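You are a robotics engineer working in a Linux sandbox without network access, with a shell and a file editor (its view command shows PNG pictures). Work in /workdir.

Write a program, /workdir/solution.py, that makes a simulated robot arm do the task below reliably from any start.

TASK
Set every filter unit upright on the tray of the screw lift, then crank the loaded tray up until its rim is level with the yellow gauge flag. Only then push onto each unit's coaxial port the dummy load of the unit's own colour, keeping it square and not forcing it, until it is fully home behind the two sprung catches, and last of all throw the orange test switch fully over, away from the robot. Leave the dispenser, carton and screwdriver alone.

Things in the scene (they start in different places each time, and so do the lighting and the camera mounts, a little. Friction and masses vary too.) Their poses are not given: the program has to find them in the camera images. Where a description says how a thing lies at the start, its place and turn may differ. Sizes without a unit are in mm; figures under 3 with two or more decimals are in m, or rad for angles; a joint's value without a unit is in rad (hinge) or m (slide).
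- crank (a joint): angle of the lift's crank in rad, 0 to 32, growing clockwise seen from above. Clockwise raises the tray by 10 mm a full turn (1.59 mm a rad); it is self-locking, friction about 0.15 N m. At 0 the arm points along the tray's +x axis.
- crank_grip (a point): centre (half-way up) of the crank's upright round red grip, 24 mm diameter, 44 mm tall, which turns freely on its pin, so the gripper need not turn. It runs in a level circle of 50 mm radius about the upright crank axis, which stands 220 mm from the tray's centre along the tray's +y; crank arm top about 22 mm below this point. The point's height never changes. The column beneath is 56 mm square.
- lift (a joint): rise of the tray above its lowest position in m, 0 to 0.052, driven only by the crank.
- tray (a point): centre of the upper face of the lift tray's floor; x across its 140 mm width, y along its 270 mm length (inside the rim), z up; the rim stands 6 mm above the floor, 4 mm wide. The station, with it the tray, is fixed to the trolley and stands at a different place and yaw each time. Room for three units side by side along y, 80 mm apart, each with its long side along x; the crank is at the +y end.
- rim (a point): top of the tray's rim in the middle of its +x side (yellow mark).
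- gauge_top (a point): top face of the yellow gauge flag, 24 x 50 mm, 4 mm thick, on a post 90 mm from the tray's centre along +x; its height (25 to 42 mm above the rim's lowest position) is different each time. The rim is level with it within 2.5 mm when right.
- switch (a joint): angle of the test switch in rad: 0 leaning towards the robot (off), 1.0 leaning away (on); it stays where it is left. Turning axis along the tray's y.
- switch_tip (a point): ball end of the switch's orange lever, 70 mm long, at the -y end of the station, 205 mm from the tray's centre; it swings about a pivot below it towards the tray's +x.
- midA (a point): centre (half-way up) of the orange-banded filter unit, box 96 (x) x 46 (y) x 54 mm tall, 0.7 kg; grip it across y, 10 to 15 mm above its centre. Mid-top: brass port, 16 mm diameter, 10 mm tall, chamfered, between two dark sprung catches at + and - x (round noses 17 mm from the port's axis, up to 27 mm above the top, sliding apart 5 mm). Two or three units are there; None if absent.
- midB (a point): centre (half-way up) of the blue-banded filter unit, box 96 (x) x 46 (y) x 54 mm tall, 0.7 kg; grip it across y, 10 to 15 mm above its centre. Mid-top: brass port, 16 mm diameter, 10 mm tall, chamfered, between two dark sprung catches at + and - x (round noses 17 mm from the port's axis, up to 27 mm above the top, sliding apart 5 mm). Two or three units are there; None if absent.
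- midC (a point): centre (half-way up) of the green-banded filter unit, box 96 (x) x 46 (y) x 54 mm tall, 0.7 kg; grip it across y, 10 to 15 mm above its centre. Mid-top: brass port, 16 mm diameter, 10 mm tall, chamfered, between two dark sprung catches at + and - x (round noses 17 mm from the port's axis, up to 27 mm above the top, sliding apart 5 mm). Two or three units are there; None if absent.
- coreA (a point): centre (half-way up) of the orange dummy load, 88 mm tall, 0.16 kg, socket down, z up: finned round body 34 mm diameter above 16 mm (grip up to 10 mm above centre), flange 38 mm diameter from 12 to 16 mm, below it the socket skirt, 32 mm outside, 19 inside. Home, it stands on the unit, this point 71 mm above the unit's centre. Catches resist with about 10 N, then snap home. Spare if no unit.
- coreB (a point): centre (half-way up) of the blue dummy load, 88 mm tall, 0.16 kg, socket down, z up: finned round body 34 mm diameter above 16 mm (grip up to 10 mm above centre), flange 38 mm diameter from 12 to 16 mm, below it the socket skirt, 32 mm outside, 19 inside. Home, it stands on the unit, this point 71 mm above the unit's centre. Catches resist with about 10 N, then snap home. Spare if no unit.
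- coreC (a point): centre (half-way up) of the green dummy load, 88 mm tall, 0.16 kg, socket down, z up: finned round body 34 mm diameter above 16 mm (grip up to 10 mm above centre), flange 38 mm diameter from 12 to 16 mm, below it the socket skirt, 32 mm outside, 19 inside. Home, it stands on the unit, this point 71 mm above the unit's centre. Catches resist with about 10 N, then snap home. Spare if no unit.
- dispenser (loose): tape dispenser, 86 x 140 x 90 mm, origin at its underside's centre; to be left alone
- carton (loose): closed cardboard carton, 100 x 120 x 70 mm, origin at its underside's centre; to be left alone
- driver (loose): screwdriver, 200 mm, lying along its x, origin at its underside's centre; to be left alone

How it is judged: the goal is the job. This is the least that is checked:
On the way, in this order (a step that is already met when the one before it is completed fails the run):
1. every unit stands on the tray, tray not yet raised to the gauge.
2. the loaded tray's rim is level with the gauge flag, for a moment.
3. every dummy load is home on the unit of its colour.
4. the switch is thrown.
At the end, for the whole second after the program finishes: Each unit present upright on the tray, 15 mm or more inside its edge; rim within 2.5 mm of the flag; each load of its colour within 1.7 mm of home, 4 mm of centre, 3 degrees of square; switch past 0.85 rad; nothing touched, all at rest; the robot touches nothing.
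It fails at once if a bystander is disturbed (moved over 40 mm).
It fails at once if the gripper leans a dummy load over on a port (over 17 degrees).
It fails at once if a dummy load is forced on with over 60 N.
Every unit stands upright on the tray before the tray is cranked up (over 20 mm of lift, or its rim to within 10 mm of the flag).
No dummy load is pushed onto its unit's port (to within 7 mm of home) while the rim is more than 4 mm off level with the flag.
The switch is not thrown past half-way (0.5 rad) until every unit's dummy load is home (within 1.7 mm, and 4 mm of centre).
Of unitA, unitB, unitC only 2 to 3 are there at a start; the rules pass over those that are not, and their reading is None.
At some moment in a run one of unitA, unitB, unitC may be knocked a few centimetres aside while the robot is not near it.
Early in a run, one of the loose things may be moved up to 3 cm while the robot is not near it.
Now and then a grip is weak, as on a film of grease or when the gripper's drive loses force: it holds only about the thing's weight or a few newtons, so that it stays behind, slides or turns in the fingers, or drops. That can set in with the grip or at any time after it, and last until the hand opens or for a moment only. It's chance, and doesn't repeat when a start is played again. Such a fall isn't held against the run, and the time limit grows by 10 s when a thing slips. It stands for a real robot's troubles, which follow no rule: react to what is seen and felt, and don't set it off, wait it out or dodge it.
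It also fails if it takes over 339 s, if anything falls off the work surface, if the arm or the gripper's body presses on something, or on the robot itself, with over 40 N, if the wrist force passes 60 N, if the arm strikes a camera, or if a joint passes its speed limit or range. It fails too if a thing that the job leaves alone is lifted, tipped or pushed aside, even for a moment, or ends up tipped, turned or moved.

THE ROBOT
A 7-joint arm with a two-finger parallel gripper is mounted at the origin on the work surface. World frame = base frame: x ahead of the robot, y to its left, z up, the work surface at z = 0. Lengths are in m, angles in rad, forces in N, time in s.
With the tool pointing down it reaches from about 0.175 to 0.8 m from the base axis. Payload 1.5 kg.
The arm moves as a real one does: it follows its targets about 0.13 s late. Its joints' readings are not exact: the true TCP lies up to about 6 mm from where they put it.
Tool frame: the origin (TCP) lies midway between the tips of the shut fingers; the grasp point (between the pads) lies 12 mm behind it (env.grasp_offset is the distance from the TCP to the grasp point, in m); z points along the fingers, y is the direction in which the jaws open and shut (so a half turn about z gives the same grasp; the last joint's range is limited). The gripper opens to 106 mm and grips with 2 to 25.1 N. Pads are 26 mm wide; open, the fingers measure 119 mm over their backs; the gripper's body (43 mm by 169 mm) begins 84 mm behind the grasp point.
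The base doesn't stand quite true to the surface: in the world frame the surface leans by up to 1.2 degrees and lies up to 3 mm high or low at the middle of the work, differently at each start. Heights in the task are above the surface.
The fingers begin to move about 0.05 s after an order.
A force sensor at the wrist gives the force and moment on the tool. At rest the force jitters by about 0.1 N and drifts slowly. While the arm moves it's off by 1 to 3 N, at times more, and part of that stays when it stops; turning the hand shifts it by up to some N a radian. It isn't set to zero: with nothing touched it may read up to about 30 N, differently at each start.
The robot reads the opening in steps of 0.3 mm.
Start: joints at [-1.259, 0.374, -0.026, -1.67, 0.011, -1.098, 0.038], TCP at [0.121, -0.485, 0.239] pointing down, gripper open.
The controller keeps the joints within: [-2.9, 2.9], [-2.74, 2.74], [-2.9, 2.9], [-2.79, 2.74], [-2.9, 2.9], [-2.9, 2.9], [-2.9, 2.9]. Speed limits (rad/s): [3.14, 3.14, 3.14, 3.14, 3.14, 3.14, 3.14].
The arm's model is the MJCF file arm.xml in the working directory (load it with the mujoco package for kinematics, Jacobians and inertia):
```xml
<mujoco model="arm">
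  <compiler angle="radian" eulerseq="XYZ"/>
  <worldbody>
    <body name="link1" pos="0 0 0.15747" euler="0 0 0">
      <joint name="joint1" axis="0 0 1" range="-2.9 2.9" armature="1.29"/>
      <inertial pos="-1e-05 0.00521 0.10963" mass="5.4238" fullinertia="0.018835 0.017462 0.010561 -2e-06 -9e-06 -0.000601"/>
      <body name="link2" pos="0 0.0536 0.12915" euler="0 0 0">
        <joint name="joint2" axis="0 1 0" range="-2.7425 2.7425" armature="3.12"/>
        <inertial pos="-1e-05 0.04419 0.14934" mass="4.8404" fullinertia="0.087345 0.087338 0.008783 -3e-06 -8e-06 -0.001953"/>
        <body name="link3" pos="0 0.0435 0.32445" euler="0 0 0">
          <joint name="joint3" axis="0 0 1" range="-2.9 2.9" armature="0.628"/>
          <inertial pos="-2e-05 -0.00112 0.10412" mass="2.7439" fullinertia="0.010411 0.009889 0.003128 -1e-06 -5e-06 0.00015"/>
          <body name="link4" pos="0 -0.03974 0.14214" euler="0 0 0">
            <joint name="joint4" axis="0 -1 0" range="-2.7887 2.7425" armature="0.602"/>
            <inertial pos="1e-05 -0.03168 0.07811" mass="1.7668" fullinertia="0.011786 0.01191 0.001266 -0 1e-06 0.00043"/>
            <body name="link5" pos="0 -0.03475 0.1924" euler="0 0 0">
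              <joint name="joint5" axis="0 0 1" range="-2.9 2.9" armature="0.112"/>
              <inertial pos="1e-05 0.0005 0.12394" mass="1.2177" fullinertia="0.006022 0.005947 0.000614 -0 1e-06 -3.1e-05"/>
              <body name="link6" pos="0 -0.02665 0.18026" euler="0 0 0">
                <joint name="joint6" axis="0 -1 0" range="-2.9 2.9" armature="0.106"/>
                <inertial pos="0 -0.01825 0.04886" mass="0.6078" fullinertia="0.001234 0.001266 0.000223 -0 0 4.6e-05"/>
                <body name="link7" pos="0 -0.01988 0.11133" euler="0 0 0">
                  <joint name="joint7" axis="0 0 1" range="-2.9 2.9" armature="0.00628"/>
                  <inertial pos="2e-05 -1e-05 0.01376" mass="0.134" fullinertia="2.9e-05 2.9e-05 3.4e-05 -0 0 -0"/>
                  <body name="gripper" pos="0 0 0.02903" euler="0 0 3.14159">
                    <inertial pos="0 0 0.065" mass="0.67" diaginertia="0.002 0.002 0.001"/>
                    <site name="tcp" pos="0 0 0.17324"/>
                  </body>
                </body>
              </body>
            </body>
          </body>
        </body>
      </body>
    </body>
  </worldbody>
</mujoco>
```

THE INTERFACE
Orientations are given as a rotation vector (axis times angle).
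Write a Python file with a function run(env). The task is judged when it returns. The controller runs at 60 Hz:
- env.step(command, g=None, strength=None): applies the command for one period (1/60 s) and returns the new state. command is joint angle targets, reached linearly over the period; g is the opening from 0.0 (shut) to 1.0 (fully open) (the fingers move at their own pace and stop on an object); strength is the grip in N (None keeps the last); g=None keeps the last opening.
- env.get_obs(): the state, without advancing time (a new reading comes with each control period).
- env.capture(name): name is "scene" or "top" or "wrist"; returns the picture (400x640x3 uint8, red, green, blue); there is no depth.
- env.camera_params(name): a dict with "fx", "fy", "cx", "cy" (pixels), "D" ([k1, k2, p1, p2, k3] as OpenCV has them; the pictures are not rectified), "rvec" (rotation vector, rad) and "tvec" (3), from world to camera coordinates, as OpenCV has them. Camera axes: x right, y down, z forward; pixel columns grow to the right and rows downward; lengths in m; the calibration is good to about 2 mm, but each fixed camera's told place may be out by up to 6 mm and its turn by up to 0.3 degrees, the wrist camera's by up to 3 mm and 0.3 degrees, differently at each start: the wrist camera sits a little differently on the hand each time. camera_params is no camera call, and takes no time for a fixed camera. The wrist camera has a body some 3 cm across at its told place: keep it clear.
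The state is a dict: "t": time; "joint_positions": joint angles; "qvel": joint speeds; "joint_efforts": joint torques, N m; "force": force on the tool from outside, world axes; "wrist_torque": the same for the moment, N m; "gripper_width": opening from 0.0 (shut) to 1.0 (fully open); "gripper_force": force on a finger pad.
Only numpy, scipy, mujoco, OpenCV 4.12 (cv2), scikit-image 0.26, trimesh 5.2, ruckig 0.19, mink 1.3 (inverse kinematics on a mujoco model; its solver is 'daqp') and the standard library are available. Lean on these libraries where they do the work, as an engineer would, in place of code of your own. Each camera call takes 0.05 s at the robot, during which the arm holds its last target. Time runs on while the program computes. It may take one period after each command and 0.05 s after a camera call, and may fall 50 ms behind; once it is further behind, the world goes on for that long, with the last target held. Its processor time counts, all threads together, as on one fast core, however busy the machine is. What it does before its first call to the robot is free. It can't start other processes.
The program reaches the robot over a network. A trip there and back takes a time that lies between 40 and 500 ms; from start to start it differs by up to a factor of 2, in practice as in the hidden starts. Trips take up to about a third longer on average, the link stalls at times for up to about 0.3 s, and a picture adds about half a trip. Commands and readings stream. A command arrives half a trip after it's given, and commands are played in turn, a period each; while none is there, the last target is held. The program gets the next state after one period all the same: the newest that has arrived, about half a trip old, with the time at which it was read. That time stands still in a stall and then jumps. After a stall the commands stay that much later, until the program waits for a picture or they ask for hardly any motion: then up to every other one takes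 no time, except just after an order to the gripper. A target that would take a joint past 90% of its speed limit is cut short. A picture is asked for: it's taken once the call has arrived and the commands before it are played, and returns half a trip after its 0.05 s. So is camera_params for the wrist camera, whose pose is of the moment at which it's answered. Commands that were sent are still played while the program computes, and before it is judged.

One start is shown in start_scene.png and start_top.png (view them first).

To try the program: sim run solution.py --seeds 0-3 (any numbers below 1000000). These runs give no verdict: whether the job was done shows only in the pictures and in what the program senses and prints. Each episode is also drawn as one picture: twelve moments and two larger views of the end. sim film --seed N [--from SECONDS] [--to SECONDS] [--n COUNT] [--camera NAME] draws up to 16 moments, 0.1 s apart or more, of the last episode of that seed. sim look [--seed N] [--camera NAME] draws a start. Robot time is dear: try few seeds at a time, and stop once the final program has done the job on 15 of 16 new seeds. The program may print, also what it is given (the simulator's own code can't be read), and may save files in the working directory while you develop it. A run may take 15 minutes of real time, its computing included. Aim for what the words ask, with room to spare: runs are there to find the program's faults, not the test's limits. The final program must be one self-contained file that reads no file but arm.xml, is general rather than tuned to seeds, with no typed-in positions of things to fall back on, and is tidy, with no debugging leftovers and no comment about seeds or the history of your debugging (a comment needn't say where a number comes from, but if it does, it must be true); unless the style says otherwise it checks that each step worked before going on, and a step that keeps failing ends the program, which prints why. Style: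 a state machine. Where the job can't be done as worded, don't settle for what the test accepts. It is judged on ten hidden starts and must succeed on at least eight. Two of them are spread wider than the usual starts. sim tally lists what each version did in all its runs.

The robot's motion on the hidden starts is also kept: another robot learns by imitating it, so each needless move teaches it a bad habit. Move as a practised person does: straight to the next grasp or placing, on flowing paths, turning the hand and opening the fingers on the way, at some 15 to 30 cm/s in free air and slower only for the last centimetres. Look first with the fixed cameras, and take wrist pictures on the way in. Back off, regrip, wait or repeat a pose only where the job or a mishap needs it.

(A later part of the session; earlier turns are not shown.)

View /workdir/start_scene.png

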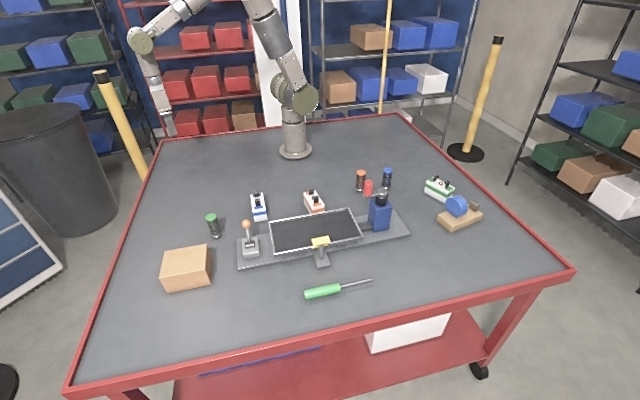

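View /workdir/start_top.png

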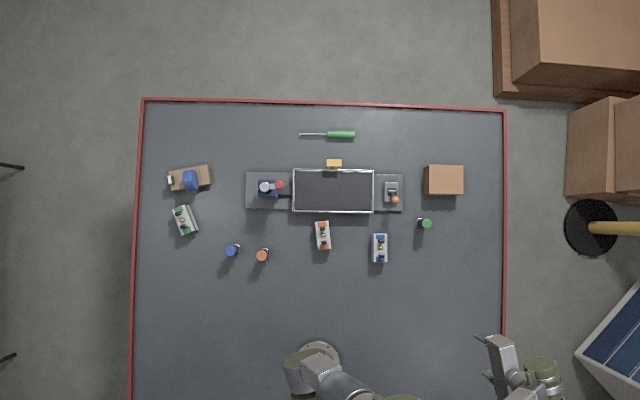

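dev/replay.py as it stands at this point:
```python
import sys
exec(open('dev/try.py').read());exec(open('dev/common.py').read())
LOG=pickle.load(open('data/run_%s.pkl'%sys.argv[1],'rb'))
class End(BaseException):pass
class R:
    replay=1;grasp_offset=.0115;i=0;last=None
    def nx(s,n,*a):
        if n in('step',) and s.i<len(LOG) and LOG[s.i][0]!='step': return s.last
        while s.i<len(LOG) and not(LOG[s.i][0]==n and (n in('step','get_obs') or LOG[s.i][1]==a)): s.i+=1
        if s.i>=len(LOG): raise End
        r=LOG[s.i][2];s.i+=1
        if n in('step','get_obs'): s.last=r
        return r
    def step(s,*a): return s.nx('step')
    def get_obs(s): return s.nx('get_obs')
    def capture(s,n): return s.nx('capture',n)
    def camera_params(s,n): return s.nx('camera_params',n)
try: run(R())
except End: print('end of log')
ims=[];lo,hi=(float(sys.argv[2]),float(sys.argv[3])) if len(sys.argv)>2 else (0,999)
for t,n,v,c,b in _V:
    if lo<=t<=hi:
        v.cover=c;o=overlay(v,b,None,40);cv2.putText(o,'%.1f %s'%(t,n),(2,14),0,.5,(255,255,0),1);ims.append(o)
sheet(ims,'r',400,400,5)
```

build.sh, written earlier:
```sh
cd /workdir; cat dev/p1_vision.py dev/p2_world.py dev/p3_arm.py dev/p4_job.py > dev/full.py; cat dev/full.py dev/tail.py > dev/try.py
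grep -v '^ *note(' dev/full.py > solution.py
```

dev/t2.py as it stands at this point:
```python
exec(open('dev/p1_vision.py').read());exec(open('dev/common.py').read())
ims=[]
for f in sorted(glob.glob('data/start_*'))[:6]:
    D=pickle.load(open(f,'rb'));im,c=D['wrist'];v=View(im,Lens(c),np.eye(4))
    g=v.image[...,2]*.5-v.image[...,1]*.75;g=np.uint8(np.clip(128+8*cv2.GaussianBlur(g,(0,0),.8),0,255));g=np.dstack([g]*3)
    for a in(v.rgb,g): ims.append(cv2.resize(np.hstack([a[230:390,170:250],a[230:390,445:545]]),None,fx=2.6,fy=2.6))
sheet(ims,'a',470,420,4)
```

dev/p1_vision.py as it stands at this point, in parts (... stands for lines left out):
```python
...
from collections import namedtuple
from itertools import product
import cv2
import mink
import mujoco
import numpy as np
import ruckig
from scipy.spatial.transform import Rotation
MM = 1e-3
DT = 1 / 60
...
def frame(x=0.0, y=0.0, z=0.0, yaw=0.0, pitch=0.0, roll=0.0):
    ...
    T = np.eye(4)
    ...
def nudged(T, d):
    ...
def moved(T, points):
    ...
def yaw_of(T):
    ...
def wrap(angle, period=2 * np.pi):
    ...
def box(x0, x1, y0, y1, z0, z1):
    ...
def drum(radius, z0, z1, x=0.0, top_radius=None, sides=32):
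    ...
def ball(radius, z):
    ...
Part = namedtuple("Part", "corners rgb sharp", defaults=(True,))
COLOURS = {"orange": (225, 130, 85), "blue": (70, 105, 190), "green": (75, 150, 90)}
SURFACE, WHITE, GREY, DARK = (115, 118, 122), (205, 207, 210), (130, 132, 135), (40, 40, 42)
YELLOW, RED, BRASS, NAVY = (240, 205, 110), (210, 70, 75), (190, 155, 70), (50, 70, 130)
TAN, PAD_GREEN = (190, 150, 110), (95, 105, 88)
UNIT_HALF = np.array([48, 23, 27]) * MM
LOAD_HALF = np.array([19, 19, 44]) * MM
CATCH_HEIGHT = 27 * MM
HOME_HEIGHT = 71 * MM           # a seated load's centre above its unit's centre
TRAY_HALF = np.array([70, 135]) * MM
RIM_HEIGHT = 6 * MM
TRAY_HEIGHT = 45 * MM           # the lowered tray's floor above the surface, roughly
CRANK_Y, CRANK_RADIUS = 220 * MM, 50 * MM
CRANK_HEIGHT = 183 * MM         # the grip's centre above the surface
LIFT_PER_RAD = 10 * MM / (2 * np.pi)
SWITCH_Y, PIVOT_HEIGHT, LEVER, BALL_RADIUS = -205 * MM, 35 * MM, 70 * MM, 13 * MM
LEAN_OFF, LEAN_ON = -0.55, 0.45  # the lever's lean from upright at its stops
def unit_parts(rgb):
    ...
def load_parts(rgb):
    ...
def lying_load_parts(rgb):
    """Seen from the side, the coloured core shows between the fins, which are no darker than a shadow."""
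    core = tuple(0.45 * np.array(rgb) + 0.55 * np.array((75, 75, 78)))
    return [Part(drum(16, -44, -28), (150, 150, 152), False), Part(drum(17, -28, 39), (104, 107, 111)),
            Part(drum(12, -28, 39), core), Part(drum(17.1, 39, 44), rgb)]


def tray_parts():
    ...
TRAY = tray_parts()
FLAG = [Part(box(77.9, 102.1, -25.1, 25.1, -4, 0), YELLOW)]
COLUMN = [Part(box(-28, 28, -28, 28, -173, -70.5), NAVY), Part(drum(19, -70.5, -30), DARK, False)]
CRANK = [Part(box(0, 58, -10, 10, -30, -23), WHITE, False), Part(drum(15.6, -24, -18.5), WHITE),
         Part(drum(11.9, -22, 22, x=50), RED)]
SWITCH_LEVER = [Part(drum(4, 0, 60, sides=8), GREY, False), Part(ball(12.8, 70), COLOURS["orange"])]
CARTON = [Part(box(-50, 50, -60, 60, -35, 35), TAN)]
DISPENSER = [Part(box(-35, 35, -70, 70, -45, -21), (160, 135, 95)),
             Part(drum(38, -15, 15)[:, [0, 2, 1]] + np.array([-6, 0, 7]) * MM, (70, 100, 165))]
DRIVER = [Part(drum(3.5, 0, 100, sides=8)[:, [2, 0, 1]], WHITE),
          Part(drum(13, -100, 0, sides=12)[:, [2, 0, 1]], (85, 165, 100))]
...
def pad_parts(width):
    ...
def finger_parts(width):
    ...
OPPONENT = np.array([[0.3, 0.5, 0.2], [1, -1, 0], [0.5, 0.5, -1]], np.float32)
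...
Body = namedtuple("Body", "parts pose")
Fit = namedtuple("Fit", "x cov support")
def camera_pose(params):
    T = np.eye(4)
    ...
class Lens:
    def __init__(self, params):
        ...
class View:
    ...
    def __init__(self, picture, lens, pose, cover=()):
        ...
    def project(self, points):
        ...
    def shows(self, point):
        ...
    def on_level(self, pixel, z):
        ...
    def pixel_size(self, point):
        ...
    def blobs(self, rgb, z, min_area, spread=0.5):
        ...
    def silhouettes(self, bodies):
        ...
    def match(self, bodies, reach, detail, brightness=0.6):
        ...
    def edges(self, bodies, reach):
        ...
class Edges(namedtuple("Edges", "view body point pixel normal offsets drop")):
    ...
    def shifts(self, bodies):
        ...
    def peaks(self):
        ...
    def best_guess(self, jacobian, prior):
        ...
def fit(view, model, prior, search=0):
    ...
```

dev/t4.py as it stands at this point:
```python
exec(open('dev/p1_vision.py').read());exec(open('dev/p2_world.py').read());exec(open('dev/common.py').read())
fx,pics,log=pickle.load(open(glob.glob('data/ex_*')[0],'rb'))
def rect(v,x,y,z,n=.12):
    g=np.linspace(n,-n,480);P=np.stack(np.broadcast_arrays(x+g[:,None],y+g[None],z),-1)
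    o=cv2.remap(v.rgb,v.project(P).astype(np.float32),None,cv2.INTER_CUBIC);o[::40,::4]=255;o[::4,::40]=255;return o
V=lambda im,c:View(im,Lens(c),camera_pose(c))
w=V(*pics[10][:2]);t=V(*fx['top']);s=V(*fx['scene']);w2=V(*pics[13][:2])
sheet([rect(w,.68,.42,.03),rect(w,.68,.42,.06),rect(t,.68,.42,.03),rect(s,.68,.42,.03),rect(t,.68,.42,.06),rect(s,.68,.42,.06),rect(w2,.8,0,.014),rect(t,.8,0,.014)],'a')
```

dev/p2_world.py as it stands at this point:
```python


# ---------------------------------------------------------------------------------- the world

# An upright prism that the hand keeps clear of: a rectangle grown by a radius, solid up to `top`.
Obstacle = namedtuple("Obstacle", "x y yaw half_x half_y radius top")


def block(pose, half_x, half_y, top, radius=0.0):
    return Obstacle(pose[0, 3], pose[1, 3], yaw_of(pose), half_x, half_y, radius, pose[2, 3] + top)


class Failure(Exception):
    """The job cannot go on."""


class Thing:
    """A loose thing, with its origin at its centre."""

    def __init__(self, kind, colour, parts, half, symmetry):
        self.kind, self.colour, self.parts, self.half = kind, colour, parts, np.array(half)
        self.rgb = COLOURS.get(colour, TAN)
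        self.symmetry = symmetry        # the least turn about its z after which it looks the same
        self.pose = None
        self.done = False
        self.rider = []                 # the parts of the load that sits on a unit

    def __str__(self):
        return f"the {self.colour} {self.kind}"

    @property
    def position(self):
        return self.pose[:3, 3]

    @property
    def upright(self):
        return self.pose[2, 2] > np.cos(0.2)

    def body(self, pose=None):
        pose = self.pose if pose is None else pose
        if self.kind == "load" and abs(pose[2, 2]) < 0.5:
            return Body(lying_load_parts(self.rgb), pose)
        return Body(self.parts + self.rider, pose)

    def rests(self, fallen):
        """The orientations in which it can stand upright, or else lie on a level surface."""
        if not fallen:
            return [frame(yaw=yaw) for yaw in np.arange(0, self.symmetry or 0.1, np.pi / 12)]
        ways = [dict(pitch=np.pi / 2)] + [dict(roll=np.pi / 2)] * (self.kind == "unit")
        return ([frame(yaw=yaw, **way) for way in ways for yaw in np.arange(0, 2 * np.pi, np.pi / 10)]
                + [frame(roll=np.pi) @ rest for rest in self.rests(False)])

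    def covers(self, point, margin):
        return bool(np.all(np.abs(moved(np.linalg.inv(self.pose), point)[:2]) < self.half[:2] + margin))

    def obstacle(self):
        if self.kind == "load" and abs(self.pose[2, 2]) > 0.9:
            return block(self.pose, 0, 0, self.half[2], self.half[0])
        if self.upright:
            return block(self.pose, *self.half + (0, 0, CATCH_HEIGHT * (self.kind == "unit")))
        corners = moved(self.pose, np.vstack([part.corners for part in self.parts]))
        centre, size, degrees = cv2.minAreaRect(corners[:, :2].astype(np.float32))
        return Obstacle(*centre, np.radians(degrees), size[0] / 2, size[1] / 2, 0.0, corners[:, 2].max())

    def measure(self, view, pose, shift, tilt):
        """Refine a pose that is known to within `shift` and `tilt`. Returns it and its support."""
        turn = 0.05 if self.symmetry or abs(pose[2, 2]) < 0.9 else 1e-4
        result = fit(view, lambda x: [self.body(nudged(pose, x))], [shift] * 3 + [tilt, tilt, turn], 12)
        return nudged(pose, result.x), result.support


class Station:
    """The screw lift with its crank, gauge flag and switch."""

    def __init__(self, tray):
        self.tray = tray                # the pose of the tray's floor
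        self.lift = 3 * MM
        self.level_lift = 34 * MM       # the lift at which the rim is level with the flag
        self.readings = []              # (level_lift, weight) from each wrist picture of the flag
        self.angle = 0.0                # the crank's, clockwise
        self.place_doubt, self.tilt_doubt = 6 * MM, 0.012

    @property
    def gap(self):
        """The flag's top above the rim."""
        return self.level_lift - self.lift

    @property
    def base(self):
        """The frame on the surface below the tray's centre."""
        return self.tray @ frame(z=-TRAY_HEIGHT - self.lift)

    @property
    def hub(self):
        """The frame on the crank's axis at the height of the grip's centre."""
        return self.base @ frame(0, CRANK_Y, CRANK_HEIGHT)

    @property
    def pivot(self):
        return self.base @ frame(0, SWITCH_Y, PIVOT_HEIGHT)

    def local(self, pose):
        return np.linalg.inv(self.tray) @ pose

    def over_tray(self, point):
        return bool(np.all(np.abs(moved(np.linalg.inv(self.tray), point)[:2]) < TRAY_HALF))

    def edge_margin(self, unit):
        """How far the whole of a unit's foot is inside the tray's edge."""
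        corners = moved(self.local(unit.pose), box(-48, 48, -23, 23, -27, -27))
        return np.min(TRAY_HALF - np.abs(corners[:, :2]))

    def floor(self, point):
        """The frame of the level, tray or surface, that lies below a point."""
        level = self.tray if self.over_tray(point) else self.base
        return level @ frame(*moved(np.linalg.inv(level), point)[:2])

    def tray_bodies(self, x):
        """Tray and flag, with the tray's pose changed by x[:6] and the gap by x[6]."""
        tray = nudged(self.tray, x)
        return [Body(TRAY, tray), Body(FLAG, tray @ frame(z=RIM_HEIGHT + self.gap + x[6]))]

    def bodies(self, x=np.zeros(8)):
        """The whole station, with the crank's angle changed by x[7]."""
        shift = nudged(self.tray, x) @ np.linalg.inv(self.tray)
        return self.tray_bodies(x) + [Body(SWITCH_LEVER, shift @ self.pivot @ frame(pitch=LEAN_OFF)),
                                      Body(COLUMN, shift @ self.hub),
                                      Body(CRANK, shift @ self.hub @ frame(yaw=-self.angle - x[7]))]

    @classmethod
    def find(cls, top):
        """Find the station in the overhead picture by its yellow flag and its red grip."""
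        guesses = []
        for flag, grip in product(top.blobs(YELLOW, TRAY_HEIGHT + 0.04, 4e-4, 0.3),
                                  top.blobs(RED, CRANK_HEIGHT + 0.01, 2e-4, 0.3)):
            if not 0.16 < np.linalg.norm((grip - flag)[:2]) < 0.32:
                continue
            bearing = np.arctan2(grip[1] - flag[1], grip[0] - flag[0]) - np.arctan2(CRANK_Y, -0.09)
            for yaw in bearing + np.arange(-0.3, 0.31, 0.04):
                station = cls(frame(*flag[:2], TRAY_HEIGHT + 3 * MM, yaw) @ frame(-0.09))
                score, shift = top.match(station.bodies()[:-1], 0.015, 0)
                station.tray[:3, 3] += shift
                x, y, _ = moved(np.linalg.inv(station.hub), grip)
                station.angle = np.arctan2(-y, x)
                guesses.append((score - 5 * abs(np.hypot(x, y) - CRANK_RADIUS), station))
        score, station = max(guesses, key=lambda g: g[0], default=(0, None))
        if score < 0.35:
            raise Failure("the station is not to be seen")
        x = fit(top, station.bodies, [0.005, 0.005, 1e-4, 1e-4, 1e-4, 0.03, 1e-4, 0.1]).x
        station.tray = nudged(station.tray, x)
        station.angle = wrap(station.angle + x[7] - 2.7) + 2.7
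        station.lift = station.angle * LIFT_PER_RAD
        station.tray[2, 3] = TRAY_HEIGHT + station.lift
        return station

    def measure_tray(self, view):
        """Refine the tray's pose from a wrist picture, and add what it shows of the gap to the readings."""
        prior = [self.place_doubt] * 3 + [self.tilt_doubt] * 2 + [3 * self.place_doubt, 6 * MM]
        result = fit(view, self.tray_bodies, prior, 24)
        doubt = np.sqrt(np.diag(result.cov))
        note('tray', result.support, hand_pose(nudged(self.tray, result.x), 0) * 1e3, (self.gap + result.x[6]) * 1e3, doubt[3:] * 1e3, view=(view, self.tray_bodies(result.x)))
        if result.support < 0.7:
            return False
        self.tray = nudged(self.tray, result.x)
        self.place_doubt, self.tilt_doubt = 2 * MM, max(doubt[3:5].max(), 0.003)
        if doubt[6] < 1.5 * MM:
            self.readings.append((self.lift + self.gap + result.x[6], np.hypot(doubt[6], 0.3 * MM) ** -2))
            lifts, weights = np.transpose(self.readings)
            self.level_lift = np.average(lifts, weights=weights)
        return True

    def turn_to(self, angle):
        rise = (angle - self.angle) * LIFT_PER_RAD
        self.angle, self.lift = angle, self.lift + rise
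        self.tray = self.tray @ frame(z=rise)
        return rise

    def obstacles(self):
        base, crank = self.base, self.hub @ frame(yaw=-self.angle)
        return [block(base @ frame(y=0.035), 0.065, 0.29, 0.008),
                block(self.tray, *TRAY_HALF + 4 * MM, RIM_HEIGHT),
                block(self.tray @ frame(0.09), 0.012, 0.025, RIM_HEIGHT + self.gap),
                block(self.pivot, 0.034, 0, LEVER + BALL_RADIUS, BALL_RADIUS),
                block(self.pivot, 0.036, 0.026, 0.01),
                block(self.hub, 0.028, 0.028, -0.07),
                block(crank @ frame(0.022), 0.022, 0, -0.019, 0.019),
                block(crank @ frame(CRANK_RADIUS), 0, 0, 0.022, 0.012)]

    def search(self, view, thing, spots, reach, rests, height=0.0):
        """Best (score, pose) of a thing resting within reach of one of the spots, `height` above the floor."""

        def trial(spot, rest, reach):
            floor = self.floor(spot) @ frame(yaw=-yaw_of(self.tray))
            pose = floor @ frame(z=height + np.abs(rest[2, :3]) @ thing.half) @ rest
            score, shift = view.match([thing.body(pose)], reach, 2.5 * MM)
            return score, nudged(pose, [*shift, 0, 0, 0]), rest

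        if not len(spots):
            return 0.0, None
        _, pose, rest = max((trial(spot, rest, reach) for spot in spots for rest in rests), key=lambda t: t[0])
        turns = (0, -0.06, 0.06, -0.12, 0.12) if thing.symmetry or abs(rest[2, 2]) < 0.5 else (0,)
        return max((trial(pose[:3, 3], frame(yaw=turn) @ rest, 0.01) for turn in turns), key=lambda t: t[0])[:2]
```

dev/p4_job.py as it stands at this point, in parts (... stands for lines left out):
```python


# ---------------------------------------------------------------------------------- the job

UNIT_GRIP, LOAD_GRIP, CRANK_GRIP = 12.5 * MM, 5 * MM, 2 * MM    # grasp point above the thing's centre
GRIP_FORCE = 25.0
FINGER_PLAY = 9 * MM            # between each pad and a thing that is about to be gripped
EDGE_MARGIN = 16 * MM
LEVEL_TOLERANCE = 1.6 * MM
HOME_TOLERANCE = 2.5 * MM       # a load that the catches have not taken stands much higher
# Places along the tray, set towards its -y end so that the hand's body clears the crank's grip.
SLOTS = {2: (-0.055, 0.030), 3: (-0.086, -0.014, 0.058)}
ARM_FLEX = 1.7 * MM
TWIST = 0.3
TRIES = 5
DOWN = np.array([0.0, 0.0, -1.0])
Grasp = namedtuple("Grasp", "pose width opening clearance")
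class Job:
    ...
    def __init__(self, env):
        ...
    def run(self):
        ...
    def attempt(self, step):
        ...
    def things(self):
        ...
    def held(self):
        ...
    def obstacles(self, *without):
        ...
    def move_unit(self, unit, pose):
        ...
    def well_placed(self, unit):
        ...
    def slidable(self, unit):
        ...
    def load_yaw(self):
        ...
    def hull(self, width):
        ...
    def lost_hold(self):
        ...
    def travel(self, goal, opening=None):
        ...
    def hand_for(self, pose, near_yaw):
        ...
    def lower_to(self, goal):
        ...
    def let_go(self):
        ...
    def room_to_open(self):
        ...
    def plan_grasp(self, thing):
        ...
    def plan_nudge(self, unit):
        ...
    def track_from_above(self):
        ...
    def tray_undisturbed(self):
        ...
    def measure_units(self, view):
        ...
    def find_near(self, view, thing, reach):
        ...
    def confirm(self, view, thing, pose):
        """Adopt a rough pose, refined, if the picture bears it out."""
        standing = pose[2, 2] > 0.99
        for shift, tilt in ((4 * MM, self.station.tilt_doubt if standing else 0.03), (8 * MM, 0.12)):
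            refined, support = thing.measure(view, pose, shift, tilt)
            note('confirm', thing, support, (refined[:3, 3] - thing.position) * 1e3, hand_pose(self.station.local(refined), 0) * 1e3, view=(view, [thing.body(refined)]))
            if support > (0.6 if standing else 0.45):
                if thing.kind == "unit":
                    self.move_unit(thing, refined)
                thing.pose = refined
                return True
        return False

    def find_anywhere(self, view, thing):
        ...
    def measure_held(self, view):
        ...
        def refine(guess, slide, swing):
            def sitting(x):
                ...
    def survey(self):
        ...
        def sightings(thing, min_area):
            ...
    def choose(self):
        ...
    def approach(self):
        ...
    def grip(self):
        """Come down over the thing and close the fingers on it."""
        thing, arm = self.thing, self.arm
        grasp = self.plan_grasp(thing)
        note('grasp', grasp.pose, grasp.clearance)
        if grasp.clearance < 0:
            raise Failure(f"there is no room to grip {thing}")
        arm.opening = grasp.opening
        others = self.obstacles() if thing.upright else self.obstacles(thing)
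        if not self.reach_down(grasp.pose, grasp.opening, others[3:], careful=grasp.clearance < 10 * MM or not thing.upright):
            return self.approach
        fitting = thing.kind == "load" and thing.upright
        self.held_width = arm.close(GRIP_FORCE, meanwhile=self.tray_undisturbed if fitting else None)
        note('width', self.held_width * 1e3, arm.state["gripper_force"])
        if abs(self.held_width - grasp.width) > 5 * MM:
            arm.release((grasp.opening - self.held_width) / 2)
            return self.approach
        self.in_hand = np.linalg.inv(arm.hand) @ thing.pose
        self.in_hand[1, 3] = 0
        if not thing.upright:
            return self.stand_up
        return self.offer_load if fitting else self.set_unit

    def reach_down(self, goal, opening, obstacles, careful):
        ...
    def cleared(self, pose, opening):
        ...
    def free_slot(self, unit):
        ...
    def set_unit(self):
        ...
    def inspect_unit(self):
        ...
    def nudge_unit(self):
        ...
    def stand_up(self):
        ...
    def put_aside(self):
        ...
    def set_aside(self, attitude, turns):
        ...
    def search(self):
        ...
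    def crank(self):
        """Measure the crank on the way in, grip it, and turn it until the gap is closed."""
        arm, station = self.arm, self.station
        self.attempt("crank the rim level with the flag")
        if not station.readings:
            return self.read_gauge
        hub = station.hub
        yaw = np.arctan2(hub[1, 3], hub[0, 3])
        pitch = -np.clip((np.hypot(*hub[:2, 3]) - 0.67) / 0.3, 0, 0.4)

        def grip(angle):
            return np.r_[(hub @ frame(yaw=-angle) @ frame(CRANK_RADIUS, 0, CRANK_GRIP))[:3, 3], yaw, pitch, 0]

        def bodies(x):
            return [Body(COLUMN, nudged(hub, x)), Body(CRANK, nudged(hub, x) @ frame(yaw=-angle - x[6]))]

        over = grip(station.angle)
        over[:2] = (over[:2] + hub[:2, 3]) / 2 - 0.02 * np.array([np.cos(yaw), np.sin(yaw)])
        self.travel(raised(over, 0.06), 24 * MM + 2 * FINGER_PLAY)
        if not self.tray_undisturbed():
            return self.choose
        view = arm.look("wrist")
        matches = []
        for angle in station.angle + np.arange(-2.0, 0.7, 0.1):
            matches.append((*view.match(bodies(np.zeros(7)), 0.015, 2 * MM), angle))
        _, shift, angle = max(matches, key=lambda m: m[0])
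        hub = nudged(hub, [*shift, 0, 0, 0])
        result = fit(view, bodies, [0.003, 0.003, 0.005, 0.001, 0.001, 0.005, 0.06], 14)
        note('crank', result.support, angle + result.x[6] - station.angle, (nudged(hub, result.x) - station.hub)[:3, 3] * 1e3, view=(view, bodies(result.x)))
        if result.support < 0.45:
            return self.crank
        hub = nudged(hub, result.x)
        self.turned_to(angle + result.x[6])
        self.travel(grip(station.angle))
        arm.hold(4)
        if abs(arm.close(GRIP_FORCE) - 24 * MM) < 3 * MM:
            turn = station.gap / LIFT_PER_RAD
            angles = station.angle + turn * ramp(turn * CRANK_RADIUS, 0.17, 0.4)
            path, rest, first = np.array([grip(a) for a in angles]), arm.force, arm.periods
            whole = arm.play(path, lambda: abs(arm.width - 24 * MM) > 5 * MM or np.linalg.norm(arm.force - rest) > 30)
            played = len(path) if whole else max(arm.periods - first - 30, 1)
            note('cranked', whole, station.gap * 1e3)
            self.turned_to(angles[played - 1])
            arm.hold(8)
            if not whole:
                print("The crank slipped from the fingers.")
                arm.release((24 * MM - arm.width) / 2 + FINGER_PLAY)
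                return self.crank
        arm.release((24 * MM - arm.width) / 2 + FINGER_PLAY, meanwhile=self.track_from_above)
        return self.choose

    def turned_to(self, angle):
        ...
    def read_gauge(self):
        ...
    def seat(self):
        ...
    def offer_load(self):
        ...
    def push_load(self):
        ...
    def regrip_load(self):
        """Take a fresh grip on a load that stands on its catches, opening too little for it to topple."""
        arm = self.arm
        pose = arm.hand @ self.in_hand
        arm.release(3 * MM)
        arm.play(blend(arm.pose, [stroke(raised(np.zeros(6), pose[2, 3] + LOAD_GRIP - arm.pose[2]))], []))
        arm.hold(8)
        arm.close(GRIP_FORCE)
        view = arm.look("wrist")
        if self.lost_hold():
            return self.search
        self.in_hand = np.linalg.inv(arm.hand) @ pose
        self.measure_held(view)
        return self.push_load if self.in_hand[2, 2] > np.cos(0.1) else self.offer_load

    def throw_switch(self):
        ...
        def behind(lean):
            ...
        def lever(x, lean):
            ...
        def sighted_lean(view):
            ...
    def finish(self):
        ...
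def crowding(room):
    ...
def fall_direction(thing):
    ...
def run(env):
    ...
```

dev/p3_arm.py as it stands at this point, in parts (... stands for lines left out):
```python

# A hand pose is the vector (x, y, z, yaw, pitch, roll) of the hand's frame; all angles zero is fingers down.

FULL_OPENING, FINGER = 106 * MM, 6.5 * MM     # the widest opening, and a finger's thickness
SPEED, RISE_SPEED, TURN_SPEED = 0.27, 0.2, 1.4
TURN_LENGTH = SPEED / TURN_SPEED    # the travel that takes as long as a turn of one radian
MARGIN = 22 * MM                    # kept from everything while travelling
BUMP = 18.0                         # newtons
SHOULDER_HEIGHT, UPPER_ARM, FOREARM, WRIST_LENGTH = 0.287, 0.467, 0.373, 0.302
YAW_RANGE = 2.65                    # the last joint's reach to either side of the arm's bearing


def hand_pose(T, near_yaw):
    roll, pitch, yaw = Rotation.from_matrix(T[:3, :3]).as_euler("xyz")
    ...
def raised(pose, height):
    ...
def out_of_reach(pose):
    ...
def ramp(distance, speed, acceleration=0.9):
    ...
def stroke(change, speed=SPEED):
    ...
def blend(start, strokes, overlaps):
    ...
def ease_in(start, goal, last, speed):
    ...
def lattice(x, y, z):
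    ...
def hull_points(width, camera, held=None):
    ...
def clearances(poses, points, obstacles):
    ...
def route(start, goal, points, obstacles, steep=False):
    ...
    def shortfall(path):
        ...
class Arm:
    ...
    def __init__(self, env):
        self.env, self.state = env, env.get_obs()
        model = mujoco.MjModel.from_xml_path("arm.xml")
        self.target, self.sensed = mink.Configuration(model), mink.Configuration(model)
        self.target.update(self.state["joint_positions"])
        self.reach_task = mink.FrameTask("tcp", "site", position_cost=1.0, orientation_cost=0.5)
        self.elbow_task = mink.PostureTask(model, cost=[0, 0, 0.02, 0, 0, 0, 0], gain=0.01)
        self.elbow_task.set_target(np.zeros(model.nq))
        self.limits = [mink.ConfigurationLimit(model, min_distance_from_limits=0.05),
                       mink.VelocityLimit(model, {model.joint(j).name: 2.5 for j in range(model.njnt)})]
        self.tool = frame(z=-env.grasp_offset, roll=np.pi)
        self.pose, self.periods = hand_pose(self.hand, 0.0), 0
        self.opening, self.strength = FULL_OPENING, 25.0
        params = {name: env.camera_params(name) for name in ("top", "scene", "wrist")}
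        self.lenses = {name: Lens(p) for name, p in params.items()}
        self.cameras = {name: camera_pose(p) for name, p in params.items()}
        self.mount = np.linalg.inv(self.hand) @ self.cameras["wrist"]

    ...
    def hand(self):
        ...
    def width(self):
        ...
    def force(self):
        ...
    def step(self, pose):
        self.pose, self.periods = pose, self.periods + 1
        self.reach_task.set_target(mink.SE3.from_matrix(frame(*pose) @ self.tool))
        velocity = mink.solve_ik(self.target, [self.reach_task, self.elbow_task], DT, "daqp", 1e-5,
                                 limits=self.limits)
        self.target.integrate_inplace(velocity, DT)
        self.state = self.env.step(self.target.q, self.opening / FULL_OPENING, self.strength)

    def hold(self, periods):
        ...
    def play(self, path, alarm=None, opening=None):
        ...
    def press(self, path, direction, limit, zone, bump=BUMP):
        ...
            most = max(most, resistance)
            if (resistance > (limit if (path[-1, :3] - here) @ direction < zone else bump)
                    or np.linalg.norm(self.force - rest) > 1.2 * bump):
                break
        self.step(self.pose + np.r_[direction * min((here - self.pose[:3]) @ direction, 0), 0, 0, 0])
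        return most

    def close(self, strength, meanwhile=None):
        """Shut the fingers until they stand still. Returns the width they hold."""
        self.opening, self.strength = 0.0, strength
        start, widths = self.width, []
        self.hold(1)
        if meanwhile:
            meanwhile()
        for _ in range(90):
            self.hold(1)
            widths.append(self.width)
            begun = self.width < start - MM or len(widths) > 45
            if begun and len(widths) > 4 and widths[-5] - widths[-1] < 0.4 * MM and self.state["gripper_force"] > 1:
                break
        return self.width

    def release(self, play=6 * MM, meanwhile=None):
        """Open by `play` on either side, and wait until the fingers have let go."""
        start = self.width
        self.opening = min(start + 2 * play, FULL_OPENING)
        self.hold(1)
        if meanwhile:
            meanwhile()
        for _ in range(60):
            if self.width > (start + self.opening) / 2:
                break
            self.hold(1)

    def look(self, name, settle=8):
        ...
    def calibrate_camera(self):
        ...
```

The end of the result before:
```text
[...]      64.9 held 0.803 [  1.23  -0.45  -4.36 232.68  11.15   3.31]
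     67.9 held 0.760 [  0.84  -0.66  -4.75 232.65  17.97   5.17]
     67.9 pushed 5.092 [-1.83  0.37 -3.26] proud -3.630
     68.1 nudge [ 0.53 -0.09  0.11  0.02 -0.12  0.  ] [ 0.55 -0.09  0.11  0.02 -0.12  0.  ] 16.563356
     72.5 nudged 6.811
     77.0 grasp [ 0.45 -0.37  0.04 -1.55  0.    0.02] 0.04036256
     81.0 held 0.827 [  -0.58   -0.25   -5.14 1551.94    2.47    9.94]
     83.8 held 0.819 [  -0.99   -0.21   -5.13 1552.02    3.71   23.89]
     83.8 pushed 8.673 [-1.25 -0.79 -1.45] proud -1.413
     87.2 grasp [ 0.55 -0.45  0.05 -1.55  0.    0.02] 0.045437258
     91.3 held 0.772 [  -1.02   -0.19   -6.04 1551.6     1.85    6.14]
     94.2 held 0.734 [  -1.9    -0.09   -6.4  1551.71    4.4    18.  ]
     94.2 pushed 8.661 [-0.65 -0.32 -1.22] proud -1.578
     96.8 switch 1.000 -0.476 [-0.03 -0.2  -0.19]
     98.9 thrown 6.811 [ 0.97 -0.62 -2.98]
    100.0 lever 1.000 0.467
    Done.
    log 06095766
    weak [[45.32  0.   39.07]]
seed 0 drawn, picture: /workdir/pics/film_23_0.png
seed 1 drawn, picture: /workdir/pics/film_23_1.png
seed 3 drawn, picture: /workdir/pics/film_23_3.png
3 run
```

```bash
cd /workdir; python dev/replay.py 06095766 45 62 | awk '$1>45 && $1<62' | cut -c1-150
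```

View /workdir/pics/r.png

```text
 46.7 anywhere the green load 0.547 [0.45 0.11 0.02 0.17 1.55 2.05]
 46.7 confirm the green load 0.453 [   4.58 -187.61  -22.88] [-153.28  157.47  -59.73 1204.14 1523.4  3115.14]
 48.1 confirm the green load 0.416 [-0.52  1.57 -0.23] [ -153.77   159.05   -59.95 -1822.03  1563.12    31.55]
 48.1 confirm the green load 0.420 [-0.41  1.38  0.57] [ -153.65   158.86   -59.15 -1375.13  1562.51   480.15]
 49.6 anywhere the green load 0.634 [0.45 0.11 0.02 0.17 1.55 2.05]
 49.6 confirm the green load 0.579 [ 1.29 -0.11  0.34] [ -151.99   157.33   -59.41 -2156.77  1563.3   -251.8 ]
 50.9 confirm the green load 0.442 [ 6.76 26.83 26.77] [-144.25  184.09  -32.84  -19.49   10.9  3133.54]
 50.9 confirm the green load 0.430 [ 6.4  26.01 29.61] [-144.57  183.29  -29.99  -19.5     7.25 3136.63]
 52.4 anywhere the green load 0.632 [0.45 0.11 0.02 0.17 1.55 2.05]
 52.4 confirm the green load 0.575 [ 0.03 -0.31  1.28] [ -151.94   157.03   -58.13  1554.38  1564.64 -2839.25]
 53.6 confirm the green load 0.500 [-1.48  1.7  -1.8 ] [-153.42  158.76  -59.91 1069.34 1567.88 2947.42]
 53.6 grasp [ 0.45  0.12  0.02 -1.86  0.54  0.  ] 0.03837538
 55.8 width 33.486 24.864
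 59.1 lowered 3.380 [ 0.16  0.04 -4.03]
 61.2 confirm the green load 0.869 [0.53 0.89 1.77] [ -129.58   279.38   -37.29 -1338.49     0.49     2.28]
 61.2 grasp [ 0.47  0.24  0.04 -1.55  0.    0.02] 0.01844854
```

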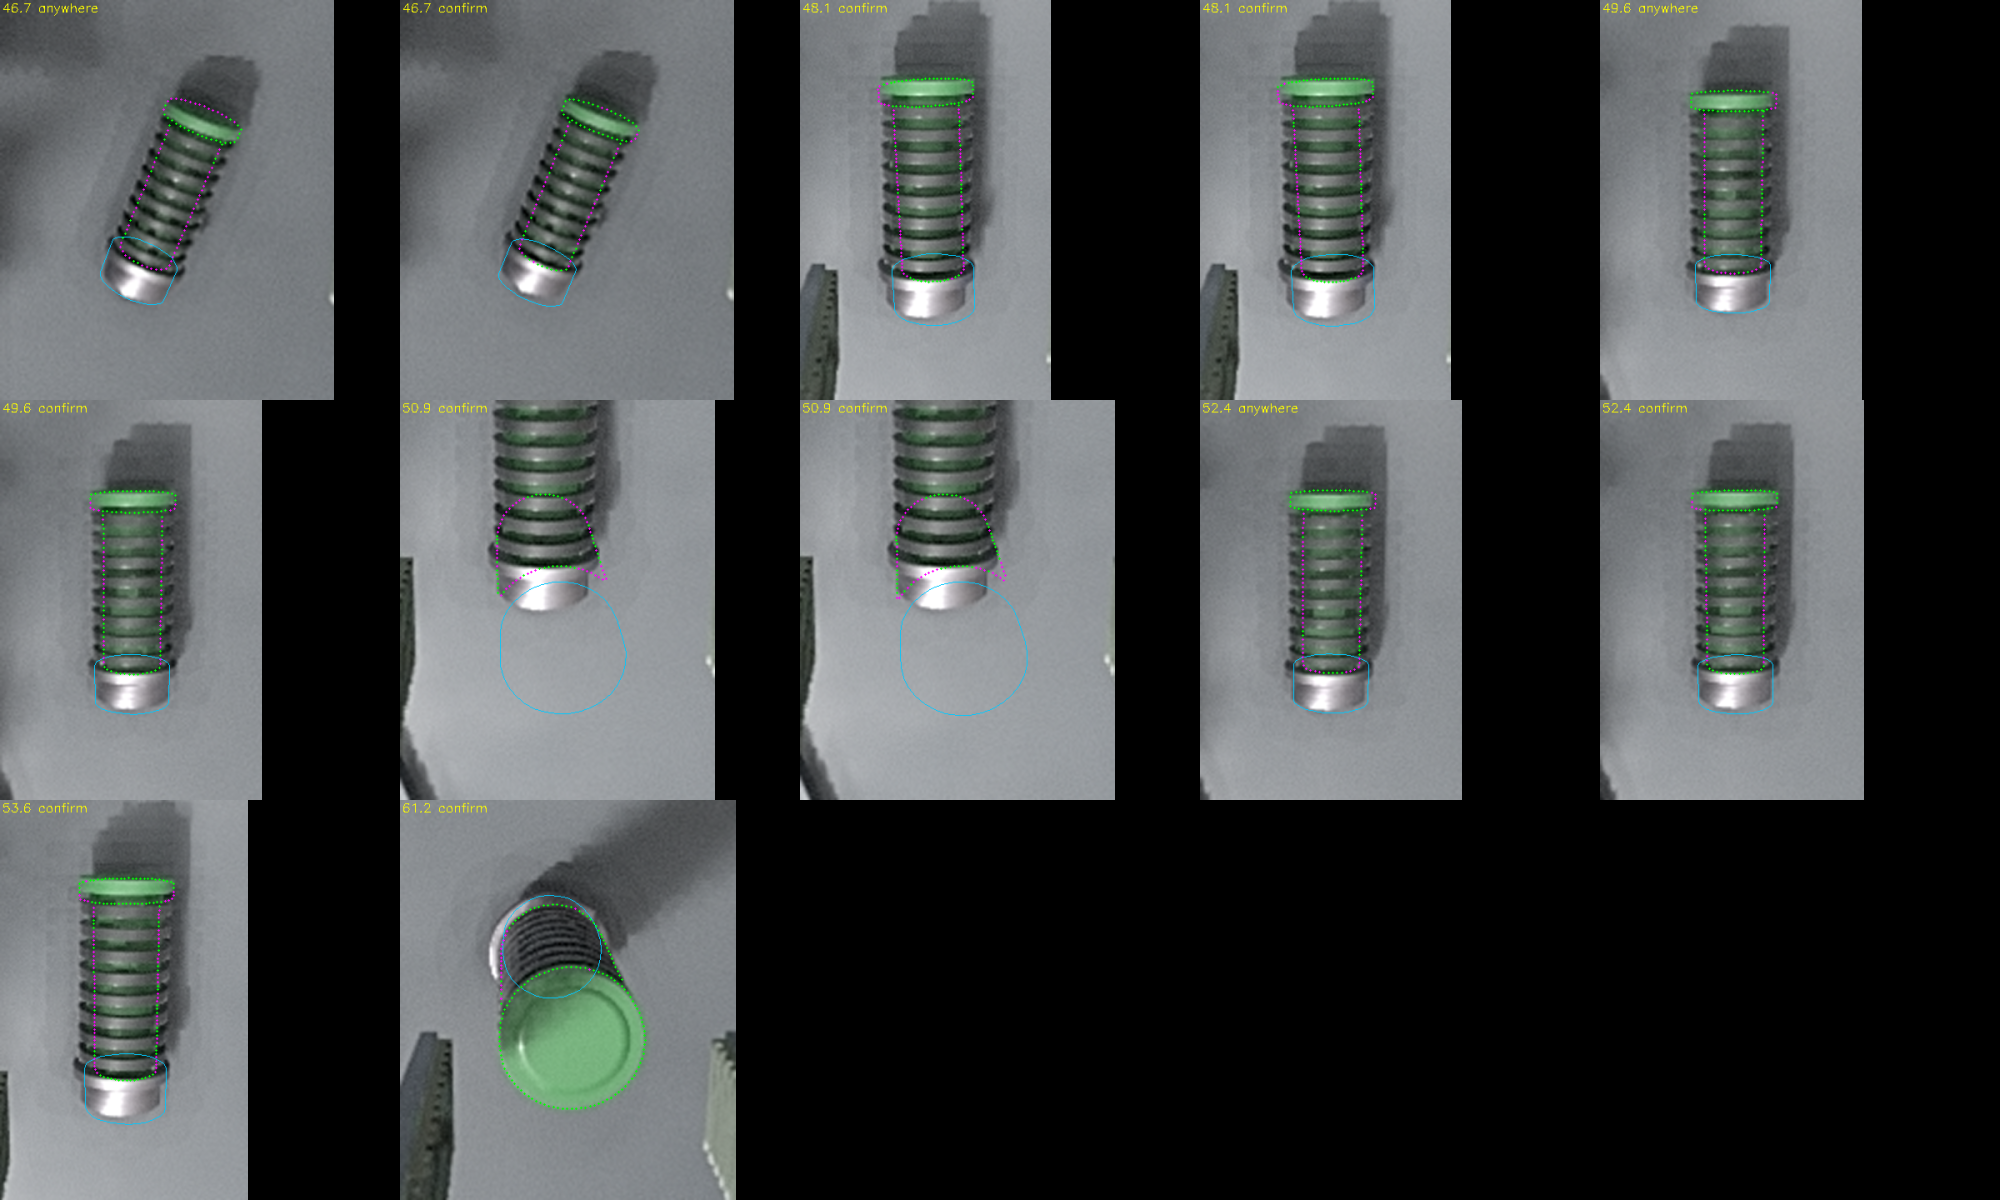

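```bash
cd /workdir; python - <<'E'
exec(open('dev/ed.py').read())
J='p4_job.py'
sub('p1_vision.py',("(104, 107, 111)","(96, 99, 103)"))
rep('p2_world.py',"        ways = [dict(pitch","    def covers",'''        ways = [dict(pitch=np.pi / 2)]
        if self.kind == "unit":
            ways += [dict(roll=np.pi / 2), dict(roll=np.pi)]
        return [frame(yaw=yaw, **way) for way in ways for yaw in np.arange(0, 2 * np.pi, np.pi / 10)]

''')
sub('p2_world.py',('self.kind == "load" and abs(self.pose[2, 2]) > 0.9','self.kind == "load" and self.upright'))
sub(J,("if support > (0.6 if standing else 0.45):","if support > (0.6 if standing else 0.3 if thing.kind == \"load\" else 0.45):"),("HOME_TOLERANCE = 2.5","HOME_TOLERANCE = 1.5"),
("""        note('width', self.held_width * 1e3, arm.state["gripper_force"])
""","""        note('width', self.held_width * 1e3, arm.state["gripper_force"])
"""))
rep('p3_arm.py',"    def close(","    def release(",'''    def close(self, meanwhile=None):
        """Shut the fingers until they stand still, afresh if the grip feels weak. Returns the width they hold."""
        for retry in (False, True):
            if retry:
                self.release(4 * MM)
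            self.opening = 0.0
            start, widths = self.width, []
            self.hold(1)
            if meanwhile and not retry:
                meanwhile()
            for _ in range(60):
                self.hold(1)
                widths.append(self.width)
                if len(widths) > 4 and widths[-5] - self.width < 0.4 * MM < start - self.width:
                    if self.state["gripper_force"] > GRIP_FORCE / 2:
                        return self.width
                    if len(widths) > 30:
                        break
            if self.width < 5 * MM:
                break
        return self.width

''')
sub('p3_arm.py',("self.opening, self.strength = FULL_OPENING, 25.0","self.opening = FULL_OPENING"),("self.strength)","GRIP_FORCE)"),("BUMP = 18.0 ","GRIP_FORCE = 25.0\nBUMP = 18.0 "))
sub(J,("GRIP_FORCE = 25.0\n",""),("arm.close(GRIP_FORCE, ","arm.close("),("arm.close(GRIP_FORCE)","arm.close()"))
E
cat > dev/flt.py <<'E'
import sys,re
for l in sys.stdin:
    l=l.rstrip();w=l.split()
    if len(w)>2 and re.match(r'[\d.]+$',w[0]):
        n=[float(x) for x in re.findall(r'-?\d+\.\d*',l)][1:];k=w[1]
        if k=='confirm' and n[0]>.68 or k=='held' and n[0]>.62 and abs(n[1])<4 or k in('width','placed','scene') or k=='pads' and n[3]>.45: continue
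        if k=='grasp' and float(w[-1])>.012 or k=='lowered' and n[0]<10 and abs(n[3])<2.5 or k=='switch' and n[0]>.8: continue
        if k=='tray': l='  %s tray %.2f gap %.2f sd %.2f'%(w[0],n[0],n[7],n[-1])
    if 'drawn' in l or 'printed' in l: continue
    print(l.replace('(forces smoothed over 0.04 s; joint_speed as a share of its limit)','').strip()[:170])
E
sh dev/build.sh; sim run dev/try.py --seeds 5-10 | python dev/flt.py
```

```text
seed 5: ran (78.2 s, 1.85 s of it while the program computed)
peaks : {'wrist_N': 12.01, 'joint_speed': 0.55}
7.7 tray 0.99 gap 29.99 sd 0.46
14.2 tray 1.00 gap 31.11 sd 0.41
22.1 tray 0.99 gap 30.39 sd 0.66
25.6 crank 0.660 -0.024 [ 0.15  0.45 -1.7 ]
33.2 cranked True 30.595
40.6 tray 0.99 gap 0.21 sd 0.49
43.4 pushed 9.019 [-0.5  -0.13 -0.06] proud -0.144
52.3 pushed 9.112 [-0.74 -1.11 -1.02] proud -0.894
63.3 pushed 9.392 [-1.02 -0.68 -0.56] proud -0.677
63.6 nudge [ 0.7  -0.    0.11 -0.05  0.1   0.02] [ 0.67  0.    0.11 -0.05  0.1   0.02] 8.89425
68.1 nudged 4.599
75.3 thrown 6.416 [ 1.74 -0.55 -3.54]
76.5 lever 1.000 0.479
Done.
log 03020539
seed 6: ran (62.78 s, 1.39 s of it while the program computed)
peaks : {'wrist_N': 12.34, 'joint_speed': 0.49}
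7.5 tray 0.99 gap 36.87 sd 0.32
15.2 tray 0.98 gap 36.74 sd 0.35
18.9 crank 0.563 0.015 [-0.76 -0.27 -5.05]
27.7 cranked True 36.782
31.6 strayed the blue unit 0.405 [ 7.5  30.74 -0.  ]
34.2 tray 0.99 gap 0.37 sd 0.39
37.3 pushed 7.455 [-1.23  0.3  -2.34] proud -2.541
39.2 nudge [ 0.65  0.05  0.11 -0.03  0.11  0.  ] [ 0.63  0.05  0.11 -0.03  0.11  0.  ] 9.337388
43.1 nudged 5.248
55.5 pushed 7.830 [-0.76 -0.34 -2.02] proud -1.644
60.0 thrown 6.559 [-0.61 -0.2  -2.56]
61.1 lever 1.000 0.451
Done.
log 06823136
seed 7: ran (83.06 s, 1.82 s of it while the program computed)
peaks : {'wrist_N': 12.53, 'joint_speed': 0.52}
7.6 tray 1.00 gap 23.82 sd 0.59
15.0 tray 1.00 gap 24.95 sd 0.45
16.1 lowered 11.880 [ 0.31  0.12 -0.1 ]
21.7 tray 0.99 gap 23.80 sd 0.68
25.4 crank 0.863 -0.020 [-0.53  0.52 -1.94]
32.0 cranked True 24.364
35.8 strayed the blue unit 0.693 [-19.97 -23.69   0.  ]
38.8 tray 0.99 gap 0.28 sd 0.42
41.7 pushed 5.942 [-1.27  0.42 -2.86] proud -2.497
43.9 nudge [ 0.58 -0.22  0.1  -1.63  0.11  0.01] [ 0.59 -0.18  0.1  -1.63  0.11  0.01] 19.40785
47.4 nudged 4.198
49.5 nudge [ 0.52 -0.14  0.1  -0.07 -0.11  0.01] [ 0.55 -0.14  0.1  -0.07 -0.11  0.01] 33.685966
53.8 nudged 6.246
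64.6 pushed 7.615 [-1.04 -0.17 -1.84] proud -2.152
75.4 pushed 7.930 [-0.57 -0.11 -1.65] proud -1.933
80.2 thrown 6.278 [-0.25 -0.42 -2.19]
81.3 lever 1.000 0.451
Done.
log 03611806
seed 8: ran (92.24 s, 2.22 s of it while the program computed)
peaks : {'wrist_N': 14.71, 'joint_speed': 0.52}
8.0 tray 0.99 gap 31.20 sd 0.49
14.7 tray 0.95 gap 31.00 sd 0.49
21.7 tray 0.90 gap 32.08 sd 0.45
26.4 grasp [ 0.64  0.01  0.09  0.09  0.   -0.01] 0.008032907
29.7 tray 0.99 gap 31.87 sd 0.69
34.1 strayed the green unit 0.566 [ 8.97 -2.    0.  ]
38.7 crank 0.667 0.044 [ 1.62 -0.83 -1.78]
46.5 cranked True 31.449
53.8 tray 1.00 gap 0.90 sd 0.47
56.8 pushed 6.471 [-0.8   0.54 -2.25] proud -2.979
66.0 pushed 8.605 [-0.91 -0.53 -1.5 ] proud -1.501
66.3 nudge [ 0.7   0.08  0.1   0.07  0.1  -0.01] [ 0.69  0.08  0.1   0.07  0.1  -0.01] 9.095766
70.4 nudged 5.550
84.1 held 0.598 [  -1.49   -0.21   -5.89 1504.2     3.99   12.51]
84.1 pushed 8.825 [-0.3  -0.89 -0.85] proud -1.057
89.3 thrown 6.086 [ 1.83 -0.34 -3.2 ]
90.5 lever 1.000 0.480
Done.
log 00237089
seed 9: ran (74.42 s, 2.14 s of it while the program computed)
peaks : {'wrist_N': 17.88, 'joint_speed': 0.51}
0.0 pads [ 0.17 -0.45  0.65] 0.426
7.3 tray 0.98 gap 39.13 sd 0.47
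13.6 confirm the orange unit 0.621 [ 2.54 -0.06  0.59] [  3.49 -85.07  26.31  -4.74   1.18   1.82]
13.6 tray 1.00 gap 40.50 sd 0.36
20.1 confirm the green unit 0.493 [2.52 0.58 1.03] [  2.86 -13.9   26.69  -1.8    0.96   0.55]
20.1 confirm the green unit 0.513 [2.16 0.71 0.71] [  2.52 -13.75  26.36  -3.8    8.49  10.32]
20.1 confirm the green unit 0.489 [2.52 0.59 1.06] [  2.87 -13.89  26.71  -1.73   1.08   0.67]
20.1 confirm the green unit 0.493 [2.32 1.01 0.99] [  2.69 -13.46  26.65  -4.51   9.65  14.63]
20.1 tray 0.99 gap 41.02 sd 0.56
23.4 crank 0.565 0.023 [-0.02  0.19 -5.5 ]
32.9 cranked True 40.158
39.2 held 0.574 [  -0.88   -0.4    -5.06 1502.84    4.41    4.2 ]
39.2 tray 1.00 gap 0.35 sd 0.42
41.9 held 0.372 [  -1.04   -0.24   -4.91 1502.78    3.81    4.63]
41.9 pushed 9.257 [-0.84 -0.02 -0.53] proud -0.385
45.4 strayed the green unit 0.450 [-25.44  25.13   0.  ]
48.0 held 0.508 [  -0.88   -0.58   -5.93 1503.48    5.56    4.55]
50.7 held 0.385 [  -0.99   -0.45   -6.01 1503.55    7.89    6.62]
50.7 pushed 9.350 [-1.14 -0.43 -1.17] proud -1.263
51.1 nudge [ 0.5   0.02  0.11  0.07 -0.09 -0.01] [ 0.53  0.02  0.11  0.07 -0.09 -0.01] 15.636235
55.6 nudged 8.016
64.1 held 0.574 [   0.28   -0.28   -5.85 1503.28    2.77    1.54]
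67.1 held 0.450 [  -0.44   -0.15   -6.84 1503.26    5.08    3.91]
67.1 pushed 18.948 [-0.5   0.26  2.2 ] proud 1.203
71.7 thrown 6.764 [ 0.03 -0.49 -2.58]
72.8 lever 1.000 0.449
Done.
log 06758138
weak [[61.92 14.   33.8 ]]
seed 10: ran (67.61 s, 2.02 s of it while the program computed)
peaks : {'wrist_N': 12.96, 'joint_speed': 0.45}
Looking for the orange unit.
7.2 anywhere the orange unit 0.939 [ 0.44 -0.42  0.03  0.26 -0.   -0.  ]
13.1 tray 0.95 gap 34.94 sd 0.39
22.4 tray 0.99 gap 33.84 sd 0.39
27.9 tray 0.93 gap 34.75 sd 0.42
31.7 crank 0.672 0.046 [ 2.35  1.27 -0.02]
40.1 cranked True 34.426
46.7 tray 1.00 gap 0.95 sd 0.42
49.7 pushed 6.626 [-1.48  0.67 -3.14] proud -3.178
59.7 held 0.614 [  -0.27   -0.15   -4.93 1652.93    3.72   12.33]
59.7 pushed 6.717 [-1.35 -0.15 -2.23] proud -2.513
64.7 thrown 6.659 [ 0.2  -0.43 -2.75]
65.9 lever 1.000 0.446
Done.
log 04297344
weak [[ 5.58  0.   39.38]]
6 run
```

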